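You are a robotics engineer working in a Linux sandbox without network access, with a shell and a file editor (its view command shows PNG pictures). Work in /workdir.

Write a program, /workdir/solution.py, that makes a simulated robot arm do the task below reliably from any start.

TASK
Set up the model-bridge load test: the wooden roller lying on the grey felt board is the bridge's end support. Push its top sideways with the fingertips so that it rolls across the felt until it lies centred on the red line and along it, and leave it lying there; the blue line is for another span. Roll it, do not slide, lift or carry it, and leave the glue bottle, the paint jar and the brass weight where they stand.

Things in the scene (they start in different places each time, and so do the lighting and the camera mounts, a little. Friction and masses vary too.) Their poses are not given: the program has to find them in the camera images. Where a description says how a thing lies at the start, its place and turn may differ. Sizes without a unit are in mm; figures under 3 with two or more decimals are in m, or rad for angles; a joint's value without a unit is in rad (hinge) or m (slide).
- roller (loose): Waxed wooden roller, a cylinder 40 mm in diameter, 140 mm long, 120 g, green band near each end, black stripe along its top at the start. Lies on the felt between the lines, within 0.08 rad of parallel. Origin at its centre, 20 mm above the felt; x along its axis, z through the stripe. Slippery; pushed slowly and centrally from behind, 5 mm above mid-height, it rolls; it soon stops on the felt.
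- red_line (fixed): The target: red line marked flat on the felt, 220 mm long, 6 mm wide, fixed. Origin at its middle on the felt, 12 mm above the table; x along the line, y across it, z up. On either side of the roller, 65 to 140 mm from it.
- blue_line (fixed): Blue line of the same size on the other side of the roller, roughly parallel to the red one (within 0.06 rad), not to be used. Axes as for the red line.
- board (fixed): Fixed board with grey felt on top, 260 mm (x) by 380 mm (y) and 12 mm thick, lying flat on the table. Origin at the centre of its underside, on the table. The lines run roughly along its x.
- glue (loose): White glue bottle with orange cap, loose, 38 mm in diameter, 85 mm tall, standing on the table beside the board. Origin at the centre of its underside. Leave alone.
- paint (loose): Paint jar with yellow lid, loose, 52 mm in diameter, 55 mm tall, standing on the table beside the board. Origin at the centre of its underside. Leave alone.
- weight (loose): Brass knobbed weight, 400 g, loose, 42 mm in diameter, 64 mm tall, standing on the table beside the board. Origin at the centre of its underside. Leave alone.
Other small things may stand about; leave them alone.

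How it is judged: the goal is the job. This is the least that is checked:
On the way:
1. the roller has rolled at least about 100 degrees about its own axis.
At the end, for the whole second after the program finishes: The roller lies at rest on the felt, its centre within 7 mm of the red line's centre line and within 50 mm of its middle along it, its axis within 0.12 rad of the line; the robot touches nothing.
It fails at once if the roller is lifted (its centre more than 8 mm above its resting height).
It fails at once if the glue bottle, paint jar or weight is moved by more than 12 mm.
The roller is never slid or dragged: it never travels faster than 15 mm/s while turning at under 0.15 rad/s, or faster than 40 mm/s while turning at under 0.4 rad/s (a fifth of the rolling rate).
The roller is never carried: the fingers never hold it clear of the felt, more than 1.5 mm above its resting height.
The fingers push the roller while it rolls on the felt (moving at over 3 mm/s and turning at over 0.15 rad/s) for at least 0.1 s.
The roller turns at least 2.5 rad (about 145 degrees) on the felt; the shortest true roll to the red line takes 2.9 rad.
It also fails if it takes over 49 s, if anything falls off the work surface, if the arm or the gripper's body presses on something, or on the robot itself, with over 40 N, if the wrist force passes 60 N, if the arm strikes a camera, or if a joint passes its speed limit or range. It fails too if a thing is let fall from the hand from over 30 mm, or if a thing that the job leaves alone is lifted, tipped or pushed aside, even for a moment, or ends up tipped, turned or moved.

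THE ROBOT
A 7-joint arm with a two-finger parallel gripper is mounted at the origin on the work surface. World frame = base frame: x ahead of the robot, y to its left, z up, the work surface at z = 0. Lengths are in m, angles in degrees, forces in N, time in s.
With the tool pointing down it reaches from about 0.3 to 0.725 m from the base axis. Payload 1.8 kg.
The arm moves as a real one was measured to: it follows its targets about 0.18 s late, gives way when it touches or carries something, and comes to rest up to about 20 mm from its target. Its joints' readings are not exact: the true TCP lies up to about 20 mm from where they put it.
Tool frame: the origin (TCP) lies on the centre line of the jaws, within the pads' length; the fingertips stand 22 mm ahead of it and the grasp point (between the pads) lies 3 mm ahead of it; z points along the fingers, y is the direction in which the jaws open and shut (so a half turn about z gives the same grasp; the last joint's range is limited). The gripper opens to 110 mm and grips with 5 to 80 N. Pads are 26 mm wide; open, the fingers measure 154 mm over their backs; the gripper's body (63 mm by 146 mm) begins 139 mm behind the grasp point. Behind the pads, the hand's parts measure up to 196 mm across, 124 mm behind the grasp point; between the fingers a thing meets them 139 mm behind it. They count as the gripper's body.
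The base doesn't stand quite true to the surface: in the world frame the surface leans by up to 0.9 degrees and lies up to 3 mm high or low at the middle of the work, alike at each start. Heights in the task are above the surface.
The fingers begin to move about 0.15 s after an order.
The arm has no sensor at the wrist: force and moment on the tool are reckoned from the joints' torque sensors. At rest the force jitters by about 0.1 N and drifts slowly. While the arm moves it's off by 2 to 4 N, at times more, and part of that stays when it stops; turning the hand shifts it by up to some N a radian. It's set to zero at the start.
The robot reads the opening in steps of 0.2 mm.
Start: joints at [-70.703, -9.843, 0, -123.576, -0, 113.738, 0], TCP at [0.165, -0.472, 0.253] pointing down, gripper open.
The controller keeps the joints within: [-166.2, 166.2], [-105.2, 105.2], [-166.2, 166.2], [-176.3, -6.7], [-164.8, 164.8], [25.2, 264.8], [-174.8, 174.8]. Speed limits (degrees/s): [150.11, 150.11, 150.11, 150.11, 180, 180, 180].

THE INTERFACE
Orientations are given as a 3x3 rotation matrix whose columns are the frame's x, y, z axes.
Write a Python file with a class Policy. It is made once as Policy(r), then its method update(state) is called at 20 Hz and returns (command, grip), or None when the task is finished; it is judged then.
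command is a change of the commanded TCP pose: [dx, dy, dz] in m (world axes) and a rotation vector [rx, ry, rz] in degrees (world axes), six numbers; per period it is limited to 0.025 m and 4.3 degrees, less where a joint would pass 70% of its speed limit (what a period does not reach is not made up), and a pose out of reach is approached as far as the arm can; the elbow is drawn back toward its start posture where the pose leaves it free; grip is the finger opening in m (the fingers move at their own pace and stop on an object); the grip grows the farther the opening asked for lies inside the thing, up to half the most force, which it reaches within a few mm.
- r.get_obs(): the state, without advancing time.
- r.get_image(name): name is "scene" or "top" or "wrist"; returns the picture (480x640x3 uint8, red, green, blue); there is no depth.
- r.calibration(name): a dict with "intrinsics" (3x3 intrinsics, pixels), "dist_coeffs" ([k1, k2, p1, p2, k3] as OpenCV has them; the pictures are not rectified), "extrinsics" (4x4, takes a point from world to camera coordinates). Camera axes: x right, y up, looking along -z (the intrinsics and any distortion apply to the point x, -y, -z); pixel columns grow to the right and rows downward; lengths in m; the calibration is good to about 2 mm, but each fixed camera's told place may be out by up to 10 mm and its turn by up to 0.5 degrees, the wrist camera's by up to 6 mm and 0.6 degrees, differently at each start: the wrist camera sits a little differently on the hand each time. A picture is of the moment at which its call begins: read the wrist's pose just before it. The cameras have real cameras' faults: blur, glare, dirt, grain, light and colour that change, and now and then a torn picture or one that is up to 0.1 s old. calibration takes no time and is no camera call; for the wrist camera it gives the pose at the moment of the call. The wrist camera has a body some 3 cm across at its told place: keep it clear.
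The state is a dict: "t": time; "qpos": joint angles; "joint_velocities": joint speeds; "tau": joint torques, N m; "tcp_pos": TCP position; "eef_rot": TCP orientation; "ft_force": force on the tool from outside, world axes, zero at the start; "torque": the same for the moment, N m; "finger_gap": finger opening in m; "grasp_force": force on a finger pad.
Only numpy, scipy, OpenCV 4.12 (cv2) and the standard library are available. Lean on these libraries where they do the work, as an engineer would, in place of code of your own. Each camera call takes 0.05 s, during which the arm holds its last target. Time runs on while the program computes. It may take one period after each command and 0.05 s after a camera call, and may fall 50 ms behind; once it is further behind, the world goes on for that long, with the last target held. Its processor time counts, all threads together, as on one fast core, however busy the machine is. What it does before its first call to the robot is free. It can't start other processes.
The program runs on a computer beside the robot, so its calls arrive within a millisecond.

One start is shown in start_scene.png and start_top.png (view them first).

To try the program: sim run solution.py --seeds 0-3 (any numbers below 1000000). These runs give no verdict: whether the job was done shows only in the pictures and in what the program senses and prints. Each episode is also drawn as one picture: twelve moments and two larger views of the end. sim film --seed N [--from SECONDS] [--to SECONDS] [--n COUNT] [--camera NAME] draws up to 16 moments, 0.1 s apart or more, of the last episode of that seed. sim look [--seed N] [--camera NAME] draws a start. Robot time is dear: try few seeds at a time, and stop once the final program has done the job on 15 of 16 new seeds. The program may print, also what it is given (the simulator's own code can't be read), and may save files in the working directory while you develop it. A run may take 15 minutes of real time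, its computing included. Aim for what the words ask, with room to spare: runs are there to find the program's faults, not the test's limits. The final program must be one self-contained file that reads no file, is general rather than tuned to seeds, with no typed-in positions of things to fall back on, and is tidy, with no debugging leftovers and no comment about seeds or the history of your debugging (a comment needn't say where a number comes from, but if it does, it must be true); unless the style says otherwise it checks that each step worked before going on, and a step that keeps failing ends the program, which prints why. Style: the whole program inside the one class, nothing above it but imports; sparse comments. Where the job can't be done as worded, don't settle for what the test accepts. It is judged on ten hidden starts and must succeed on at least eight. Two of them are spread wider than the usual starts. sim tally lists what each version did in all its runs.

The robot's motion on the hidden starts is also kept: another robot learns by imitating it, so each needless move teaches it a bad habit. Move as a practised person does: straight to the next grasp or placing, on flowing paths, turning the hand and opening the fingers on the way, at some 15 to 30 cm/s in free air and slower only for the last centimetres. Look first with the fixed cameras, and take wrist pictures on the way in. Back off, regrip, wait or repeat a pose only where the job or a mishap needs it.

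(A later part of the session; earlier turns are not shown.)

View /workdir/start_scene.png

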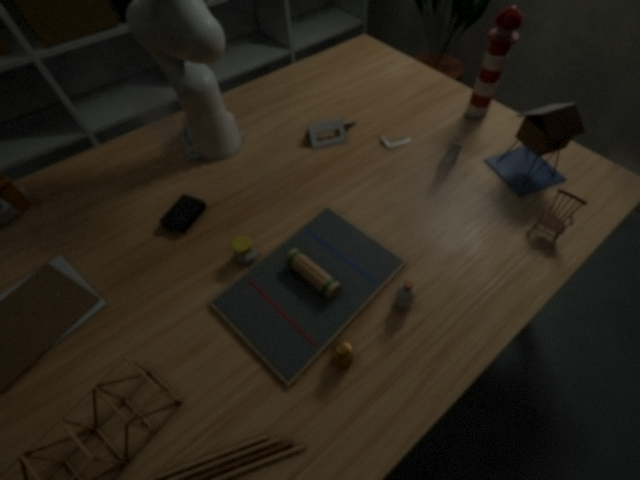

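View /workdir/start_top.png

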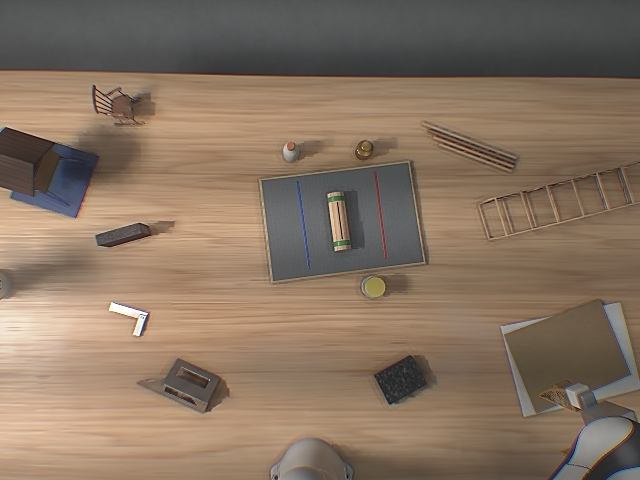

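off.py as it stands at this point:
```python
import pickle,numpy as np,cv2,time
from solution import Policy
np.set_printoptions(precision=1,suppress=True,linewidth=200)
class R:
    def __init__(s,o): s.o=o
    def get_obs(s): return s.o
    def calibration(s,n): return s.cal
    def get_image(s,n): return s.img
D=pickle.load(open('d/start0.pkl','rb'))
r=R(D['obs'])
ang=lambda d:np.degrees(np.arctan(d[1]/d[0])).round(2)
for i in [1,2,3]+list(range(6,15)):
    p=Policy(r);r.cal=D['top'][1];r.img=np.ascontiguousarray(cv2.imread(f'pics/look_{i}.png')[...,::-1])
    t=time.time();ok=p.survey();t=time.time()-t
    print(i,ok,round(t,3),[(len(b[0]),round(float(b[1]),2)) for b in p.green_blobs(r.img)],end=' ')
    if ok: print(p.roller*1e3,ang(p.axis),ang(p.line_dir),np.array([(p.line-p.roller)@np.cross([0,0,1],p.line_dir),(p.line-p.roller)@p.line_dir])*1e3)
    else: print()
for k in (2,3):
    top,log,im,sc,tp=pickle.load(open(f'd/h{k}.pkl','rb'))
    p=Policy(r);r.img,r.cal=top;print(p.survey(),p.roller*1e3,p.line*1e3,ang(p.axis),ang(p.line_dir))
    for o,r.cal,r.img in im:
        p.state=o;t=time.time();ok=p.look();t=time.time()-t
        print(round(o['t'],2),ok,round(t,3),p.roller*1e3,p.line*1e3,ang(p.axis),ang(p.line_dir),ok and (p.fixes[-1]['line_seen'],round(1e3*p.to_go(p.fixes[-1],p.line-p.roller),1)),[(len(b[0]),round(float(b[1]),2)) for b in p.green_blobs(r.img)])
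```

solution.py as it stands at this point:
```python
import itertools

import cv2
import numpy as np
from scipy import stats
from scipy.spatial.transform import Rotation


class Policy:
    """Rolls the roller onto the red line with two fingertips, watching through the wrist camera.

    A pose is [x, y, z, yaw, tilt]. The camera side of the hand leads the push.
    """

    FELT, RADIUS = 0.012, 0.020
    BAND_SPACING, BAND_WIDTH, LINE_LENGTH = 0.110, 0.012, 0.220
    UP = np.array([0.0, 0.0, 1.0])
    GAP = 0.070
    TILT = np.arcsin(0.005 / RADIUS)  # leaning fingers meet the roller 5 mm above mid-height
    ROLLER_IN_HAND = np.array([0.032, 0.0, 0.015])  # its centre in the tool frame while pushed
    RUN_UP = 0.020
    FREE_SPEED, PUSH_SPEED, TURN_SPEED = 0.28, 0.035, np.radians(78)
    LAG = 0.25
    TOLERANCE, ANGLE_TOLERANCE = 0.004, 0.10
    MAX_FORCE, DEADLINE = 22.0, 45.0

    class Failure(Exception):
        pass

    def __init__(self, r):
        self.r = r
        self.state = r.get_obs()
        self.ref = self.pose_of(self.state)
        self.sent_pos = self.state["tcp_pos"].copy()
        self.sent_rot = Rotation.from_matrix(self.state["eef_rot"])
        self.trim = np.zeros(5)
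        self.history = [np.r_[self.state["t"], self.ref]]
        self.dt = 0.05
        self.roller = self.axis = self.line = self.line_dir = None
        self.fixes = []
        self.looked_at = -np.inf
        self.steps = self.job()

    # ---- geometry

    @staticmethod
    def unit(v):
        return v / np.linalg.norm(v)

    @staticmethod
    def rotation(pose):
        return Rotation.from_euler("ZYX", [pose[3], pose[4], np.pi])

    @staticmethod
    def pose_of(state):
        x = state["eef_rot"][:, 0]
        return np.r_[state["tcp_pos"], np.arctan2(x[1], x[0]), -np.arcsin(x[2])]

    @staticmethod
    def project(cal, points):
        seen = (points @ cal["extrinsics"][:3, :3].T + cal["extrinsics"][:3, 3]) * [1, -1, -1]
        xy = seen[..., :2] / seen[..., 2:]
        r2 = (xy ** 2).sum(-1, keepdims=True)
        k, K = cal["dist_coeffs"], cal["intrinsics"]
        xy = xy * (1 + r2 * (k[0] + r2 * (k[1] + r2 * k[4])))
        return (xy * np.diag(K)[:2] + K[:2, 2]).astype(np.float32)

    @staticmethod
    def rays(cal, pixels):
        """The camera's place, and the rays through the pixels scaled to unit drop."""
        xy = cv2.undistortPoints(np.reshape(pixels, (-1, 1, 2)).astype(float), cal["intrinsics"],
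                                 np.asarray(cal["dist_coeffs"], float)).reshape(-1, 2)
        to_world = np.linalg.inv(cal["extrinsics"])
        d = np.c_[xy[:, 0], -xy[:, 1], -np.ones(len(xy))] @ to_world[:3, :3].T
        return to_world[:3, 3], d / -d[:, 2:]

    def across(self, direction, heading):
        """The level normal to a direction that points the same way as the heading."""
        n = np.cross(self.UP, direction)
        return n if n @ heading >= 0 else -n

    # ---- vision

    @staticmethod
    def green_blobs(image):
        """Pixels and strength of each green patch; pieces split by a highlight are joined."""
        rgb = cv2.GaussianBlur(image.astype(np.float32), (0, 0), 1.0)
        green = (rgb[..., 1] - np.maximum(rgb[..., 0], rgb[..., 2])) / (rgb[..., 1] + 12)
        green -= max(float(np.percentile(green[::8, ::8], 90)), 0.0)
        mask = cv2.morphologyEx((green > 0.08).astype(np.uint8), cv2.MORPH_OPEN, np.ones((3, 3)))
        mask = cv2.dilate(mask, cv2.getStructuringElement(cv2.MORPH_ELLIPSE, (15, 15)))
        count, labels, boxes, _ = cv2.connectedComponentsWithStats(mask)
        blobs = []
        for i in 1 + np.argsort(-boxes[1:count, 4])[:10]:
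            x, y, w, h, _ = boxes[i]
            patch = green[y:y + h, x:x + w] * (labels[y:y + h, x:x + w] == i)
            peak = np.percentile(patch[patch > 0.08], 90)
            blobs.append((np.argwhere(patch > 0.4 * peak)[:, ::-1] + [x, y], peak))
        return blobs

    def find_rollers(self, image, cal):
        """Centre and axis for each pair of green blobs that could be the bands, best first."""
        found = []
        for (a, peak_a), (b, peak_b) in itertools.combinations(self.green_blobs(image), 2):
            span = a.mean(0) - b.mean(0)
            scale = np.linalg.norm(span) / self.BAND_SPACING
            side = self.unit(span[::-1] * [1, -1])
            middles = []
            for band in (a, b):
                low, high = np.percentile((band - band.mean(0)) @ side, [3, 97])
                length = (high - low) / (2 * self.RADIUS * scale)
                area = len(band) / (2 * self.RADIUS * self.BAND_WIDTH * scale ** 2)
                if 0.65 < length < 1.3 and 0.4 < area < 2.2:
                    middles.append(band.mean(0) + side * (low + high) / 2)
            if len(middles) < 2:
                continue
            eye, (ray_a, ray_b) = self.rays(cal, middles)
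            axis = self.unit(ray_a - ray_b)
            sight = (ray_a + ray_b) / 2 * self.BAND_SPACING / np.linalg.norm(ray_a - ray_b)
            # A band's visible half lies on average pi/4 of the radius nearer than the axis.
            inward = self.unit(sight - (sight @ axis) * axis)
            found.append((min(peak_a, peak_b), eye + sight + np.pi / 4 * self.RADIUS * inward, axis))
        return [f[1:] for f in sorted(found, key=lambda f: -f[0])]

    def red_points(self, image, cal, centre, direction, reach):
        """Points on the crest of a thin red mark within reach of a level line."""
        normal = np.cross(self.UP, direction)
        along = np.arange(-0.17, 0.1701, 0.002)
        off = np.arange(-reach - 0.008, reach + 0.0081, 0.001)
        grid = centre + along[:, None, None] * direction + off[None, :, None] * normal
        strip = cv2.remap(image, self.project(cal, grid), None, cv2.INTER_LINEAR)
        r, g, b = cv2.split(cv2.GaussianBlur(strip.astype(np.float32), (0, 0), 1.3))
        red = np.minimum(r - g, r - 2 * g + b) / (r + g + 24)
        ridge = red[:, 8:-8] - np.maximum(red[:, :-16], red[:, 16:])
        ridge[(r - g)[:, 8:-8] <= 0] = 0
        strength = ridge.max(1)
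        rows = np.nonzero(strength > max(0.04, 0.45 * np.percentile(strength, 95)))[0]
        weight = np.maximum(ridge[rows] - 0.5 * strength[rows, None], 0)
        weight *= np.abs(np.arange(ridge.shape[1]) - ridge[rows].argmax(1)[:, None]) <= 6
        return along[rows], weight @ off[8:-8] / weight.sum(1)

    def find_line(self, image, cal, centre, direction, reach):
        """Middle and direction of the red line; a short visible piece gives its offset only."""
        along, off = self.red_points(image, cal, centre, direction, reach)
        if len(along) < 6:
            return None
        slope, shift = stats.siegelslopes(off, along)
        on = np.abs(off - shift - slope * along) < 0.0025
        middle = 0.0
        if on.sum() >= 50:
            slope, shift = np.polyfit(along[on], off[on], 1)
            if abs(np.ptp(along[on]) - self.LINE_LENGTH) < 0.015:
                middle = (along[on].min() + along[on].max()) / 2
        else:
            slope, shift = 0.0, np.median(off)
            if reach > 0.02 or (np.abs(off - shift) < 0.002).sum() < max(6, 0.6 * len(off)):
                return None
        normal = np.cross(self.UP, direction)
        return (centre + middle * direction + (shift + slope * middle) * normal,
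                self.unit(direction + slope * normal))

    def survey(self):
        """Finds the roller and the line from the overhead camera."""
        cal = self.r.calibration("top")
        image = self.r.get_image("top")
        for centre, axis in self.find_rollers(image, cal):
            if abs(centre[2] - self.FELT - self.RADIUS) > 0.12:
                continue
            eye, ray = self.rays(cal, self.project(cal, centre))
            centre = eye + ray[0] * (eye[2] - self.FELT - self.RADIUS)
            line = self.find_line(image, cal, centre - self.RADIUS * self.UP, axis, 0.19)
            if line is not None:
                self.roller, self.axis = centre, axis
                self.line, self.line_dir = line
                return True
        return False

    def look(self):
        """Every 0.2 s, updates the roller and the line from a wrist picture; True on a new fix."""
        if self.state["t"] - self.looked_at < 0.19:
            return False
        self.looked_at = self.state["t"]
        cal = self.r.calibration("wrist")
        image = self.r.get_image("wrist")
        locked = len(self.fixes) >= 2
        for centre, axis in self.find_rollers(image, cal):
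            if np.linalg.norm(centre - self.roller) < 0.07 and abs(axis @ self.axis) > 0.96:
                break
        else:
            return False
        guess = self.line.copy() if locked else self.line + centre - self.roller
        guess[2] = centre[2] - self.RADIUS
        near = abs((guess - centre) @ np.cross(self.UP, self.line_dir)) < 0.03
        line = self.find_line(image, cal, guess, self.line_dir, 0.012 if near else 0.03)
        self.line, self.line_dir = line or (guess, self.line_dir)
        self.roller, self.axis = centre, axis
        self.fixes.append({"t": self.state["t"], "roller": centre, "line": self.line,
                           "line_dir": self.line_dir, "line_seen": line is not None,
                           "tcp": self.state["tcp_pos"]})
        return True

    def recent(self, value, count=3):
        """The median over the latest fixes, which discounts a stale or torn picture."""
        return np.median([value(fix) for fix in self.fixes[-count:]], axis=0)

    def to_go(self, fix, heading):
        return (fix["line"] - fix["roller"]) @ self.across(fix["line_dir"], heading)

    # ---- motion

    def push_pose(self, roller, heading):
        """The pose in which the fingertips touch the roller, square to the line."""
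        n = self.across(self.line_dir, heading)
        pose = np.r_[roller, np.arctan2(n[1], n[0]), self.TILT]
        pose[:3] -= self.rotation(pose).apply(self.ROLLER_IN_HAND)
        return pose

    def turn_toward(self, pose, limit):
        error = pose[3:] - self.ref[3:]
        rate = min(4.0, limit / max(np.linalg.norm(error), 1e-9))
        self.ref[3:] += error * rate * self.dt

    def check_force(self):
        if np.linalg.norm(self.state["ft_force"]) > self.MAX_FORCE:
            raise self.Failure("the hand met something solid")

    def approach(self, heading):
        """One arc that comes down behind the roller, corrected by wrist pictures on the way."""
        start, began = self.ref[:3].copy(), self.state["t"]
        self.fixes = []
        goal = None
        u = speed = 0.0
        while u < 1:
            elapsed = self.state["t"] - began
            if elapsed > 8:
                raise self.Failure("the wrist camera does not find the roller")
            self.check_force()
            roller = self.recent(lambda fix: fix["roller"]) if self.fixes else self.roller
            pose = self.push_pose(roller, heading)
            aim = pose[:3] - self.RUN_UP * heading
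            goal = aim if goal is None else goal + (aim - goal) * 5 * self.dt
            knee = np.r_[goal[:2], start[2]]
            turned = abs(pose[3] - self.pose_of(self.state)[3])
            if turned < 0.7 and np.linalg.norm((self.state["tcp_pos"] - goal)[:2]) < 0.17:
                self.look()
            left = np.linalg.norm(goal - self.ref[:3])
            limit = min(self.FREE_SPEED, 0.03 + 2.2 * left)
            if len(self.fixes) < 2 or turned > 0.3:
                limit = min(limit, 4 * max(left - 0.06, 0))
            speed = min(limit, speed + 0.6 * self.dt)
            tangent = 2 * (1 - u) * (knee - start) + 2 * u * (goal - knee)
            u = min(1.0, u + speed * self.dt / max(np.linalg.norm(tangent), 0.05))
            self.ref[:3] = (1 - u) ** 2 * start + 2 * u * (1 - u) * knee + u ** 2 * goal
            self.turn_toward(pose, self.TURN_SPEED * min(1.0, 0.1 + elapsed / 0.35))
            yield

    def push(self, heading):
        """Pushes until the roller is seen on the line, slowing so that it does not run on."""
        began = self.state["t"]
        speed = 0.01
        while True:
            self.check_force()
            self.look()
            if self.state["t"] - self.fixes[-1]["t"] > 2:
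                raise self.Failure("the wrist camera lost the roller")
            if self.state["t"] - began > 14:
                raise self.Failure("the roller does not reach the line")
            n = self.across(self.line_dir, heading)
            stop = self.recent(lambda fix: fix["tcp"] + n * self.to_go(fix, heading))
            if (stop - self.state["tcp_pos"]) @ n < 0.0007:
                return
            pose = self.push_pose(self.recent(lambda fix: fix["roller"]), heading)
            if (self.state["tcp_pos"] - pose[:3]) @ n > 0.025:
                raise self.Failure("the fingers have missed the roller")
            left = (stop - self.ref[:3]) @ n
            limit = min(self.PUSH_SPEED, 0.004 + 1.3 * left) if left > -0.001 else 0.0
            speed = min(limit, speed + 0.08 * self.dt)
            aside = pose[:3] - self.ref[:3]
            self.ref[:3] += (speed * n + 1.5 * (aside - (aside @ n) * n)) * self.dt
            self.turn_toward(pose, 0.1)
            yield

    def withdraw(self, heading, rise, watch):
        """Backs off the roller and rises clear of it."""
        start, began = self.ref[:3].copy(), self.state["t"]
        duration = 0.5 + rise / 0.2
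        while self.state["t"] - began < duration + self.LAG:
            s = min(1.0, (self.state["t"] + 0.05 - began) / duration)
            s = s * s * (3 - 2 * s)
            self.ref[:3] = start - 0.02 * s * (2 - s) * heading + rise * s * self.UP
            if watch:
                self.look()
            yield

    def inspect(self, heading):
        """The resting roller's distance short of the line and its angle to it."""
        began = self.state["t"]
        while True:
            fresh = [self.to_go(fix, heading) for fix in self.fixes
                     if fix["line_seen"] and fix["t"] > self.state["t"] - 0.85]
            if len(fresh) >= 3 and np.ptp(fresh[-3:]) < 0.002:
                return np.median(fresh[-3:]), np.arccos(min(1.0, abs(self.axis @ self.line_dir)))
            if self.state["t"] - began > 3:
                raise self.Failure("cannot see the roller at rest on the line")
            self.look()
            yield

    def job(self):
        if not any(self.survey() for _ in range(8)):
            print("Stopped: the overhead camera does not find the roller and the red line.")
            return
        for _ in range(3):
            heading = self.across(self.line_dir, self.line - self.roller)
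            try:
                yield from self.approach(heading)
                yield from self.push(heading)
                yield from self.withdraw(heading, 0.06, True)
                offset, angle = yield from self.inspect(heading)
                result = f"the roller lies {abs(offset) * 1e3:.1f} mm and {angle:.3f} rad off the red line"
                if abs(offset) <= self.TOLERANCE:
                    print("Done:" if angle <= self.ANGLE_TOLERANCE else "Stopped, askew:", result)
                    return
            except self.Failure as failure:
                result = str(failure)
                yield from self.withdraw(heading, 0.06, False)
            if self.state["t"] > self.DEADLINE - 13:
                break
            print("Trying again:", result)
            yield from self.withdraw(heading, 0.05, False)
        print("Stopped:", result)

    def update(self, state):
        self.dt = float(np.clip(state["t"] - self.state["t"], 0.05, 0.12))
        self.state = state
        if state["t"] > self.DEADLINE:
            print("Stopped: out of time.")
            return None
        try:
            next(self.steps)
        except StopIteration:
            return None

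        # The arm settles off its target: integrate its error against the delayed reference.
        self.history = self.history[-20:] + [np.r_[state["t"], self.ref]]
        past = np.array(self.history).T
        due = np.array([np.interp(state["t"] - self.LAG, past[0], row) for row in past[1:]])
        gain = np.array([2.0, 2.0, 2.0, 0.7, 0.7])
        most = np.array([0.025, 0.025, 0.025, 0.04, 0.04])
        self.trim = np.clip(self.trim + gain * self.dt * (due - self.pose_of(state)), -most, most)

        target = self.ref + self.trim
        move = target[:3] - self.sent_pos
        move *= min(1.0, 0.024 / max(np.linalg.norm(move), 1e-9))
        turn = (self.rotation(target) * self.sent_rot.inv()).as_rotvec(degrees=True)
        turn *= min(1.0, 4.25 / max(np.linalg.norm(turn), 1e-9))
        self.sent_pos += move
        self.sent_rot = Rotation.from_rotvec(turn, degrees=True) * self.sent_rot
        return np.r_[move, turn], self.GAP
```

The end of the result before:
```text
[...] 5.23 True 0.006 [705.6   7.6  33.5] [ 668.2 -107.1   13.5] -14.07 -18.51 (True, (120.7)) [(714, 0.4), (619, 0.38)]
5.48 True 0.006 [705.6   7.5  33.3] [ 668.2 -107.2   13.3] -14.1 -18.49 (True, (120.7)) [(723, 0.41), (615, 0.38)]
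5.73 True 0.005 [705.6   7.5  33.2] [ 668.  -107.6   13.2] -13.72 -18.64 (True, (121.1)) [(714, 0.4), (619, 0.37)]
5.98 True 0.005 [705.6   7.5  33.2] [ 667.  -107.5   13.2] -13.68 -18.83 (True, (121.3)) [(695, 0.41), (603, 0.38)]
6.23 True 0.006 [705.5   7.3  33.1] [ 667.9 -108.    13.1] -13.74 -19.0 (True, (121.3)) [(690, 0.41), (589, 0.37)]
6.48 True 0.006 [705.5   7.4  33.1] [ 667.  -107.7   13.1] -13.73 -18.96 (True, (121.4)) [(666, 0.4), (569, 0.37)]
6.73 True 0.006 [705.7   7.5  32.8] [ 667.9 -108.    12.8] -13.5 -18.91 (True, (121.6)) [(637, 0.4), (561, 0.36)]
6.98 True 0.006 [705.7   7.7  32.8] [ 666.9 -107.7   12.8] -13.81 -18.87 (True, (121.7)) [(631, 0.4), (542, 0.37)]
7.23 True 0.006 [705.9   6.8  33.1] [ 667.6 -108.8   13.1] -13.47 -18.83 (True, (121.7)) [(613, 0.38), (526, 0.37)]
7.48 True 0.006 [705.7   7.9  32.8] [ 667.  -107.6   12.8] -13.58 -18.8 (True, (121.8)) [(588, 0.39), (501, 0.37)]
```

```bash
cd /workdir; sed -i 's/def green_blobs(image)/def green_blobs(image, join)/; s/(15, 15))/(join, join))/; s/def find_rollers(self, image, cal)/def find_rollers(self, image, cal, join)/; s/self.green_blobs(image), 2/self.green_blobs(image, join), 2/' solution.py
python3 - <<'E'
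s=open('/workdir/solution.py').read()
s=s.replace("self.find_rollers(image, cal):\n            if abs","self.find_rollers(image, cal, 5):\n            if abs").replace("self.find_rollers(image, cal):","self.find_rollers(image, cal, 15):")
open('/workdir/solution.py','w').write(s)
E
sed -i 's/green_blobs(r.img)/green_blobs(r.img,5)/' off.py; python3 off.py | head -12
cat > an.py <<'E'
import pickle,sys,numpy as np,cv2
np.set_printoptions(precision=1,suppress=True,linewidth=200)
from solution import Policy as P
log,fx,im=pickle.load(open(sys.argv[1],'rb'))
ang=lambda d:np.degrees(np.arctan(d[1]/d[0])).round(1)
n=np.cross([0,0,1],fx[-1]['line_dir']);n*=np.sign(n@(fx[0]['line']-fx[0]['roller']));B=np.array([n,np.cross([0,0,1],n),[0,0,1]])
L={l[0]['t']:l for l in log}
for f in fx:
    st,ref,trim,ph,_=L[f['t']]
    print(f"{f['t']:.2f} {ph:9s} togo {1e3*(f['line']-f['roller'])@n:6.1f} {int(f['line_seen'])} ang {ang(f['axis']):6.1f} {ang(f['line_dir']):6.1f} inhand",1e3*st['eef_rot'].T@(f['roller']-st['tcp_pos']),'tcp',1e3*B@(st['tcp_pos']-fx[-1]['line']),'err',1e3*B@(st['tcp_pos']-ref[:3]),'line',1e3*B@(f['line']-fx[-1]['line']),'F',st['ft_force'])
print(len(fx),len(im))
E
cat solution.py wrap.txt > dev.py; sim run dev.py --seeds 4-5
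```

```text
1 True 0.022 [(76, 0.29), (69, 0.27)] [597.4 152.8  32. ] 17.99 19.43 [110.5   7.8]
2 True 0.016 [(65, 0.28), (61, 0.28)] [602.2  69.6  32. ] -13.74 -18.17 [93.   6.8]
3 True 0.016 [(69, 0.22), (53, 0.25)] [606.   66.9  32. ] 2.04 1.24 [-128.     3.8]
6 True 0.017 [(74, 0.32), (68, 0.32), (11, 0.12)] [552.6 104.6  32. ] -7.2 -5.25 [-95.4   8.8]
7 True 0.017 [(80, 0.31), (81, 0.28)] [447.1  -9.7  32. ] -9.11 -10.82 [-105.9    3.2]
8 True 0.013 [(70, 0.27), (67, 0.26)] [502.7  20.8  32. ] 9.31 10.45 [-86.8 -14.7]
9 True 0.014 [(81, 0.28), (66, 0.26)] [573.8  76.   32. ] 11.88 14.66 [-98.    5.3]
10 True 0.014 [(67, 0.29), (65, 0.28)] [702.5  12.3  32. ] -16.96 -13.97 [98.5 10.1]
11 False 0.006 [(52, 0.21), (42, 0.21)] 
12 True 0.013 [(82, 0.31), (72, 0.29)] [612.7  22.1  32. ] -12.21 -13.97 [ 86.7 -12.7]
13 True 0.014 [(74, 0.25), (63, 0.24)] [595.4  95.2  32. ] -7.99 -10.04 [98.  -9.5]
14 True 0.016 [(85, 0.28), (78, 0.28)] [721.2  61.9  32. ] 12.67 14.82 [-110.     1.9]
seed 4: ran (11.25 s)
  peaks (forces smoothed over 0.04 s; joint_speed as a share of its limit): {'wrist_N': 1.27, 'joint_speed': 0.42}
  printed:
    Done: the roller lies 0.6 mm and 0.061 rad off the red line
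    /workdir/d/r005.pkl
seed 5: ran (9.65 s)
  peaks (forces smoothed over 0.04 s; joint_speed as a share of its limit): {'wrist_N': 1.54, 'joint_speed': 0.27}
  printed:
    Done: the roller lies 0.8 mm and 0.021 rad off the red line
    /workdir/d/r004.pkl
seed 4 drawn, picture: /workdir/pics/film_6_4.png
seed 5 drawn, picture: /workdir/pics/film_6_5.png
2 run
```

```bash
cd /workdir; python3 an.py d/r005.pkl; python3 an.py d/r004.pkl; python3 -c "
import cv2,numpy as np
from solution import Policy
I=cv2.imread('pics/look_11.png')
b=Policy.green_blobs(I[...,::-1].copy(),5)
J=I.copy()
for p,_ in b: J[p[:,1],p[:,0]]=(255,0,255)
cv2.imwrite('m.png',cv2.resize(np.hstack([I[220:320,270:360],J[220:320,270:360]]),None,fx=7,fy=7,interpolation=0))"
```

View /workdir/pics/film_6_4.png

View /workdir/m.png

```text
2.80 approach  togo  120.9 1 ang  -13.6  -18.2 inhand [ -7.4 -76.  144.9] tcp [-78.4 -71.9 161.9] err [ 53.2 -30.4  31.6] line [-0.7  1.7  2.9] F [0.4 2.5 0.6]
3.00 approach  togo  120.7 1 ang  -13.7  -18.4 inhand [ 25.2 -54.2 115.1] tcp [-117.4  -50.7  140. ] err [ 27.5 -33.8  26.6] line [-1.3  1.   1.7] F [-0.6  3.2 -0.3]
3.20 approach  togo  121.2 1 ang  -13.9  -18.7 inhand [ 43.9 -29.4  88.6] tcp [-142.1  -26.6  118. ] err [ 18.6 -23.3  31.3] line [-1.   0.   0.8] F [0.8 2.8 0.4]
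3.40 approach  togo  121.7 1 ang  -13.8  -18.7 inhand [50.4 -7.  62.3] tcp [-155.6   -5.5   92.8] err [11.5 -6.8 26.8] line [-1.  -1.  -0.4] F [1.5 2.5 0.8]
3.60 approach  togo  121.5 1 ang  -14.3  -18.9 inhand [54.6  4.3 33.8] tcp [-166.3    4.7   66.1] err [ 2.8  2.7 14.2] line [-0.8 -2.  -0.6] F [1.6 3.2 0.3]
3.80 approach  togo  121.9 1 ang  -14.0  -19.0 inhand [54.4  8.  15.6] tcp [-170.9    7.5   48.4] err [-1.2  6.4  5.8] line [-0.5 -3.  -0.5] F [0.3 3.2 0.4]
4.00 push      togo  122.2 1 ang  -13.7  -19.0 inhand [52.4  8.9  8.8] tcp [-171.     8.2   41.2] err [-5.4  7.5 -1.2] line [-0.3 -2.  -0.3] F [ 0.3  2.9 -0.1]
4.20 push      togo  122.4 1 ang  -13.8  -18.9 inhand [49.6 10.3  8.7] tcp [-168.3    9.4   40.2] err [-9.7  9.2 -2.1] line [-0.2 -3.  -0.4] F [0.5 2.5 0.3]
4.40 push      togo  122.4 1 ang  -13.7  -18.9 inhand [44.2 12.   9.3] tcp [-162.9   11.4   39.1] err [-11.3  11.7  -3.2] line [-0.1 -2.  -0.6] F [ 0.2  3.4 -0.1]
4.60 push      togo  121.1 1 ang  -14.1  -18.8 inhand [39.6 10.4  8.9] tcp [-157.2   10.3   37.8] err [-12.6  10.9  -4.4] line [-0.2 -3.  -0.2] F [0.6 4.  0.1]
4.80 push      togo  115.3 1 ang  -14.0  -18.7 inhand [39.1  5.7 10. ] tcp [-150.7    6.2   39.3] err [-13.    7.2  -3. ] line [-0.2 -2.   0.3] F [1.  2.3 0.2]
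5.00 push      togo  108.1 1 ang  -13.7  -18.6 inhand [38.1  1.  12.9] tcp [-142.     2.    41.8] err [-11.3   3.1  -0.4] line [-0.1 -3.   0.1] F [ 0.9  4.  -0.7]
5.20 push      togo   99.0 1 ang  -13.8  -18.5 inhand [37.8 -2.4 14.2] tcp [-132.4   -0.9   43.2] err [-8.7  0.2  0.9] line [-0.2 -2.   0.3] F [1.2 3.  0.4]
5.40 push      togo   90.6 1 ang  -14.0  -18.4 inhand [37.6 -4.3 13.8] tcp [-124.    -2.5   43.2] err [-7.4 -1.5  0.7] line [-0.2 -2.   0.6] F [0.6 4.3 0.3]
5.60 push      togo   83.6 1 ang  -13.9  -18.4 inhand [37.8 -4.5 13.3] tcp [-117.3   -2.4   42.7] err [-7.6 -1.8  0.1] line [-0.2 -2.   0.5] F [ 0.1  3.8 -0.7]
5.80 push      togo   77.6 1 ang  -14.0  -18.3 inhand [37.4 -3.4 13.1] tcp [-110.9   -1.2   42.3] err [-8.3 -0.9 -0.4] line [-0.2 -2.   0.4] F [ 0.   3.7 -0.5]
6.00 push      togo   71.1 1 ang  -14.0  -18.2 inhand [37.3 -2.  13.1] tcp [-104.3    0.3   42.2] err [-8.7  0.3 -0.6] line [-0.2 -2.   0.3] F [ 0.2  3.4 -0.6]
6.20 push      togo   65.5 1 ang  -13.9  -18.2 inhand [37.1 -1.2 13.3] tcp [-97.4   1.5  42.3] err [-8.8  1.2 -0.5] line [ 0.8 -2.   0.2] F [ 1.1  3.1 -0.2]
6.40 push      togo   57.5 1 ang  -13.9  -18.1 inhand [37.  -0.7 13.2] tcp [-90.4   2.1  42.4] err [-8.7  1.4 -0.4] line [-0.3 -2.   0.4] F [0.  1.8 0.6]
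6.60 push      togo   50.7 1 ang  -14.0  -18.0 inhand [36.9 -0.9 13.6] tcp [-83.3   2.2  42.5] err [-8.7  1.2 -0.3] line [-0.3 -2.   0.2] F [0.6 3.1 1. ]
6.80 push      togo   44.0 1 ang  -13.9  -18.0 inhand [36.5 -1.  13.6] tcp [-76.3   2.2  42.6] err [-8.6  0.9 -0.2] line [-0.2 -2.   0.4] F [0.9 3.1 0.3]
7.00 push      togo   37.3 1 ang  -14.0  -17.9 inhand [36.2 -1.3 13.3] tcp [-69.2   2.3  42.6] err [-8.6  0.7 -0.2] line [-0.1 -2.   0.8] F [0.6 2.3 0.1]
7.20 push      togo   30.6 1 ang  -14.1  -17.8 inhand [35.9 -1.2 13.3] tcp [-62.1   2.6  42.6] err [-8.5  0.6 -0.3] line [-0.1 -2.   0.8] F [ 1.5  2.9 -0.3]
7.40 push      togo   23.8 1 ang  -14.0  -17.7 inhand [36.3 -1.2 13.3] tcp [-55.1   3.   42.6] err [-7.4  0.6 -0.4] line [ 0.5 -2.   0.7] F [ 0.5  3.8 -0.5]
7.60 push      togo   17.2 1 ang  -13.9  -17.5 inhand [36.1 -1.  13.6] tcp [-48.6   3.5  42.6] err [-5.5  0.7 -0.4] line [ 0.2 -2.   0.5] F [ 0.1  3.2 -1.1]
7.80 push      togo   12.3 1 ang  -13.8  -17.8 inhand [36.4 -0.8 13.8] tcp [-43.5   3.8  42.7] err [-4.   0.7 -0.4] line [0.6 0.  0.3] F [ 1.5  3.3 -1.3]
8.00 push      togo    8.5 1 ang  -14.0  -17.8 inhand [36.4 -0.6 14. ] tcp [-40.1   4.1  42.8] err [-3.2  0.6 -0.2] line [0.2 0.  0.2] F [ 1.1  4.6 -0.5]
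8.20 push      togo    5.8 1 ang  -13.9  -17.8 inhand [36.5 -0.8 14.2] tcp [-37.5   4.1  42.9] err [-2.6  0.3 -0.1] line [0.1 0.  0.1] F [ 1.4  4.3 -0.7]
8.40 push      togo    3.6 1 ang  -14.0  -17.8 inhand [36.6 -0.9 14.1] tcp [-35.4   4.1  43. ] err [-2.   0.1  0. ] line [ 0.2 -0.   0.2] F [ 1.   4.3 -0.2]
8.60 push      togo    1.9 1 ang  -14.0  -17.8 inhand [36.7 -1.  14. ] tcp [-33.7   4.2  42.9] err [-1.5 -0.1  0. ] line [0.3 0.  0.3] F [ 0.8  3.3 -0.6]
8.80 withdraw  togo    0.8 1 ang  -13.9  -17.8 inhand [36.6 -0.7 14. ] tcp [-32.4   4.4  42.8] err [-0.4 -0.1 -0.7] line [ 0.3 -0.   0.2] F [ 0.6  2.5 -0.3]
9.00 withdraw  togo   -0.2 1 ang  -14.1  -17.8 inhand [36.7 -0.6 14. ] tcp [-31.6   4.6  42.9] err [  8.2   0.1 -13.9] line [ 0.3 -0.   0.2] F [ 0.5  1.9 -0.6]
9.20 withdraw  togo   -0.2 1 ang  -14.2  -17.8 inhand [38.9  0.4 19.6] tcp [-32.5   5.5  48.7] err [ 15.8   1.  -29.8] line [ 0.1 -0.  -0. ] F [-0.1  2.5 -0.8]
9.40 withdraw  togo   -0.6 1 ang  -14.5  -17.8 inhand [51.5 -1.5 35.4] tcp [-40.3   3.1  67.5] err [ 11.1  -1.5 -29.8] line [ 0.  -0.   0.3] F [-0.4  3.4 -0.4]
9.60 withdraw  togo   -1.8 1 ang  -14.3  -17.8 inhand [60.8 -3.  47.4] tcp [-49.1   0.7  93. ] err [ 2.5 -3.9 -9.9] line [-4.1 -0.  11.9] F [0.5 2.4 0.3]
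9.80 withdraw  togo   -0.4 1 ang  -14.3  -17.8 inhand [73.4 -3.5 72.5] tcp [-52.2   0.5 108.6] err [-0.7 -4.1  5.7] line [0. 0. 0.] F [1.2 1.6 0.4]
36 39
2.35 approach  togo   81.4 0 ang   -9.2  -10.5 inhand [180.1  68.3 104.1] tcp [-224.8   56.8  166.8] err [-53.1  38.4  34.7] line [-0.8 -1.1  1.7] F [-0.8 -5.1  1.2]
2.55 approach  togo   81.9 1 ang   -9.4  -10.3 inhand [136.9  54.6  91.9] tcp [-191.    31.4  144.7] err [-38.8  37.2  31.6] line [ 0.1 -3.   1.2] F [-0.5 -5.4  0.5]
2.75 approach  togo   82.2 1 ang   -9.6  -10.3 inhand [111.3  38.4  82.3] tcp [-160.4    5.   120.6] err [-23.9  23.6  35.4] line [10.2 -9.8 -7.2] F [ 1.  -4.8  0.9]
2.95 approach  togo   82.4 1 ang  -10.4  -10.9 inhand [72.9  7.7 56.8] tcp [-139.7  -16.3   91.9] err [-9.   6.9 27.2] line [-0.1 -2.  -1. ] F [ 2.  -4.5  0.9]
3.15 approach  togo   82.4 1 ang  -10.3  -10.9 inhand [56.  -3.6 31.4] tcp [-129.4  -26.2   63.1] err [-0.2 -2.5 13.3] line [-0.4 -1.  -0.8] F [ 2.3 -6.1  0.8]
3.35 approach  togo   82.3 1 ang  -10.6  -10.9 inhand [49.6 -7.2 14.7] tcp [-127.2  -28.5   45.2] err [ 2.3 -6.4  3.5] line [-0.5 -1.  -0.7] F [ 1.4 -5.3  0.8]
3.55 push      togo   81.8 1 ang  -10.8  -10.9 inhand [50.1 -8.3  8.3] tcp [-128.7  -29.2   39.5] err [-3.4 -7.7 -2.2] line [-0.6 -1.  -0.7] F [ 1.6 -5.8 -0.5]
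3.75 push      togo   82.2 1 ang  -10.8  -10.9 inhand [49.  -8.5  7.4] tcp [-128.   -29.1   38.8] err [-9.6 -8.2 -2.9] line [-0.5 -0.  -0.6] F [ 0.9 -6.5  0.5]
3.95 push      togo   82.3 1 ang  -10.7  -11.0 inhand [44.5 -7.4  7.8] tcp [-122.1  -27.5   38.2] err [-10.6  -6.9  -3.5] line [ 1.   0.  -0.7] F [ 0.4 -6.1  0.7]
4.15 push      togo   79.2 1 ang  -10.6  -11.1 inhand [37.8 -4.8  8.6] tcp [-113.5  -24.7   37.8] err [-9.1 -4.5 -4. ] line [-0.2  0.  -0.3] F [ 2.  -6.2  0.1]
4.35 push      togo   71.5 1 ang  -10.7  -11.1 inhand [37.9 -3.   9.7] tcp [-105.7  -22.7   38.9] err [-8.3 -2.8 -2.9] line [-0.2  0.  -0.1] F [ 1.6 -5.4  1.2]
4.55 push      togo   64.8 1 ang  -10.5  -11.2 inhand [38.  -1.8 11.2] tcp [-98.8 -21.2  40.5] err [-8.4 -1.6 -1.4] line [-0.1  0.   0. ] F [ 1.7 -6.6  0.9]
4.75 push      togo   58.2 1 ang  -10.5  -11.2 inhand [38.  -1.6 12.3] tcp [-91.9 -20.6  41.6] err [-8.5 -1.3 -0.5] line [-0.1  0.   0.1] F [ 1.7 -5.7  0.7]
4.95 push      togo   51.3 1 ang  -10.3  -11.3 inhand [38.2 -1.5 13.4] tcp [-85.  -20.2  42.6] err [-8.5 -1.1  0.4] line [-0.1  0.   0.1] F [ 0.7 -5.7  0.9]
5.15 push      togo   44.6 1 ang  -10.3  -11.4 inhand [38.2 -1.5 14.3] tcp [-78.  -19.7  43.8] err [-8.6 -0.9  1.4] line [0.  0.  0.5] F [ 1.9 -5.4  1.5]
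5.35 push      togo   37.8 1 ang  -10.5  -11.4 inhand [38.4 -1.2 15.4] tcp [-71.1 -19.2  44.8] err [-8.7 -0.5  2.4] line [0.  0.  0.4] F [ 2.1 -6.2  0.3]
5.55 push      togo   31.2 1 ang  -10.4  -11.5 inhand [38.4 -0.9 16.4] tcp [-64.4 -18.4  45.8] err [-8.9 -0.1  3.3] line [0.1 0.  0.5] F [ 2.3 -6.7  0.1]
5.75 push      togo   24.5 1 ang  -10.6  -11.6 inhand [38.3 -0.7 16.8] tcp [-57.5 -18.   46.3] err [-8.   0.2  3.6] line [0.1 0.  0.7] F [ 2.  -6.3  1. ]
5.95 push      togo   17.7 1 ang  -10.4  -11.4 inhand [38.3 -1.3 15.2] tcp [-50.6 -18.1  44.9] err [-5.8 -0.2  2.1] line [0.6 0.  0.9] F [ 1.5 -5.1  1.1]
6.15 push      togo   11.7 1 ang  -10.4  -11.4 inhand [38.6 -1.9 13.3] tcp [-45.2 -18.4  43. ] err [-4.  -0.7  0.1] line [0.7 0.  0.8] F [ 1.3 -6.   0.9]
6.35 push      togo    7.8 1 ang  -10.6  -11.4 inhand [38.6 -2.  12.4] tcp [-41.5 -18.5  42.1] err [-3.  -1.  -0.9] line [0.7 0.  0.7] F [ 1.4 -5.8  0.6]
6.55 push      togo    5.2 1 ang  -10.7  -11.4 inhand [38.7 -2.  12.5] tcp [-38.9 -18.3  42.4] err [-2.3 -1.1 -0.7] line [ 0.8 -0.   0.7] F [ 1.8 -5.2  0.9]
6.75 push      togo    3.8 1 ang  -10.7  -11.4 inhand [38.7 -1.8 12.9] tcp [-36.9 -17.9  43. ] err [-1.8 -0.9 -0.2] line [ 1.1 -0.   1. ] F [ 2.5 -6.5  1. ]
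6.95 push      togo    2.3 1 ang  -10.8  -11.4 inhand [38.6 -1.4 13.1] tcp [-35.5 -17.5  43.3] err [-1.4 -0.7  0.1] line [1. 0. 1.] F [ 2.  -5.7  0.3]
7.15 push      togo    1.1 1 ang  -10.8  -11.4 inhand [38.7 -1.  13. ] tcp [-34.3 -17.1  43.3] err [-1.3 -0.4 -0. ] line [ 1.  -0.   1.1] F [ 1.3 -6.4 -0. ]
7.35 withdraw  togo    0.0 1 ang  -10.6  -11.4 inhand [38.8 -0.7 13.2] tcp [-33.4 -16.8  43.3] err [ 3.2 -0.1 -5.6] line [ 1.  -0.   0.9] F [ 0.7 -6.5 -0.1]
7.55 withdraw  togo    0.0 1 ang  -10.4  -11.4 inhand [39.5 -1.3 13.7] tcp [-34.  -17.2  44.1] err [ 12.1  -0.4 -23.6] line [ 0.9 -0.   1. ] F [ 0.8 -5.  -0.4]
7.75 withdraw  togo   -0.2 1 ang  -10.4  -11.4 inhand [48.  -5.3 19.7] tcp [-40.5 -20.8  52. ] err [ 11.5  -3.9 -37.3] line [ 0.7 -0.   0.7] F [ 1.  -5.  -0.5]
7.95 withdraw  togo   -0.8 1 ang  -10.4  -11.4 inhand [61.8 -7.7 39.8] tcp [-48.7 -22.8  74.6] err [  4.4  -5.9 -28. ] line [ 0.1 -0.   0.1] F [ 1.2 -4.1 -0.4]
8.15 withdraw  togo   -0.8 1 ang  -10.1  -11.4 inhand [71.7 -6.5 64.2] tcp [-52.1 -21.6 100.6] err [ 0.9 -4.6 -2.7] line [0. 0. 0.] F [ 1.7 -4.9  1.8]
30 33
```

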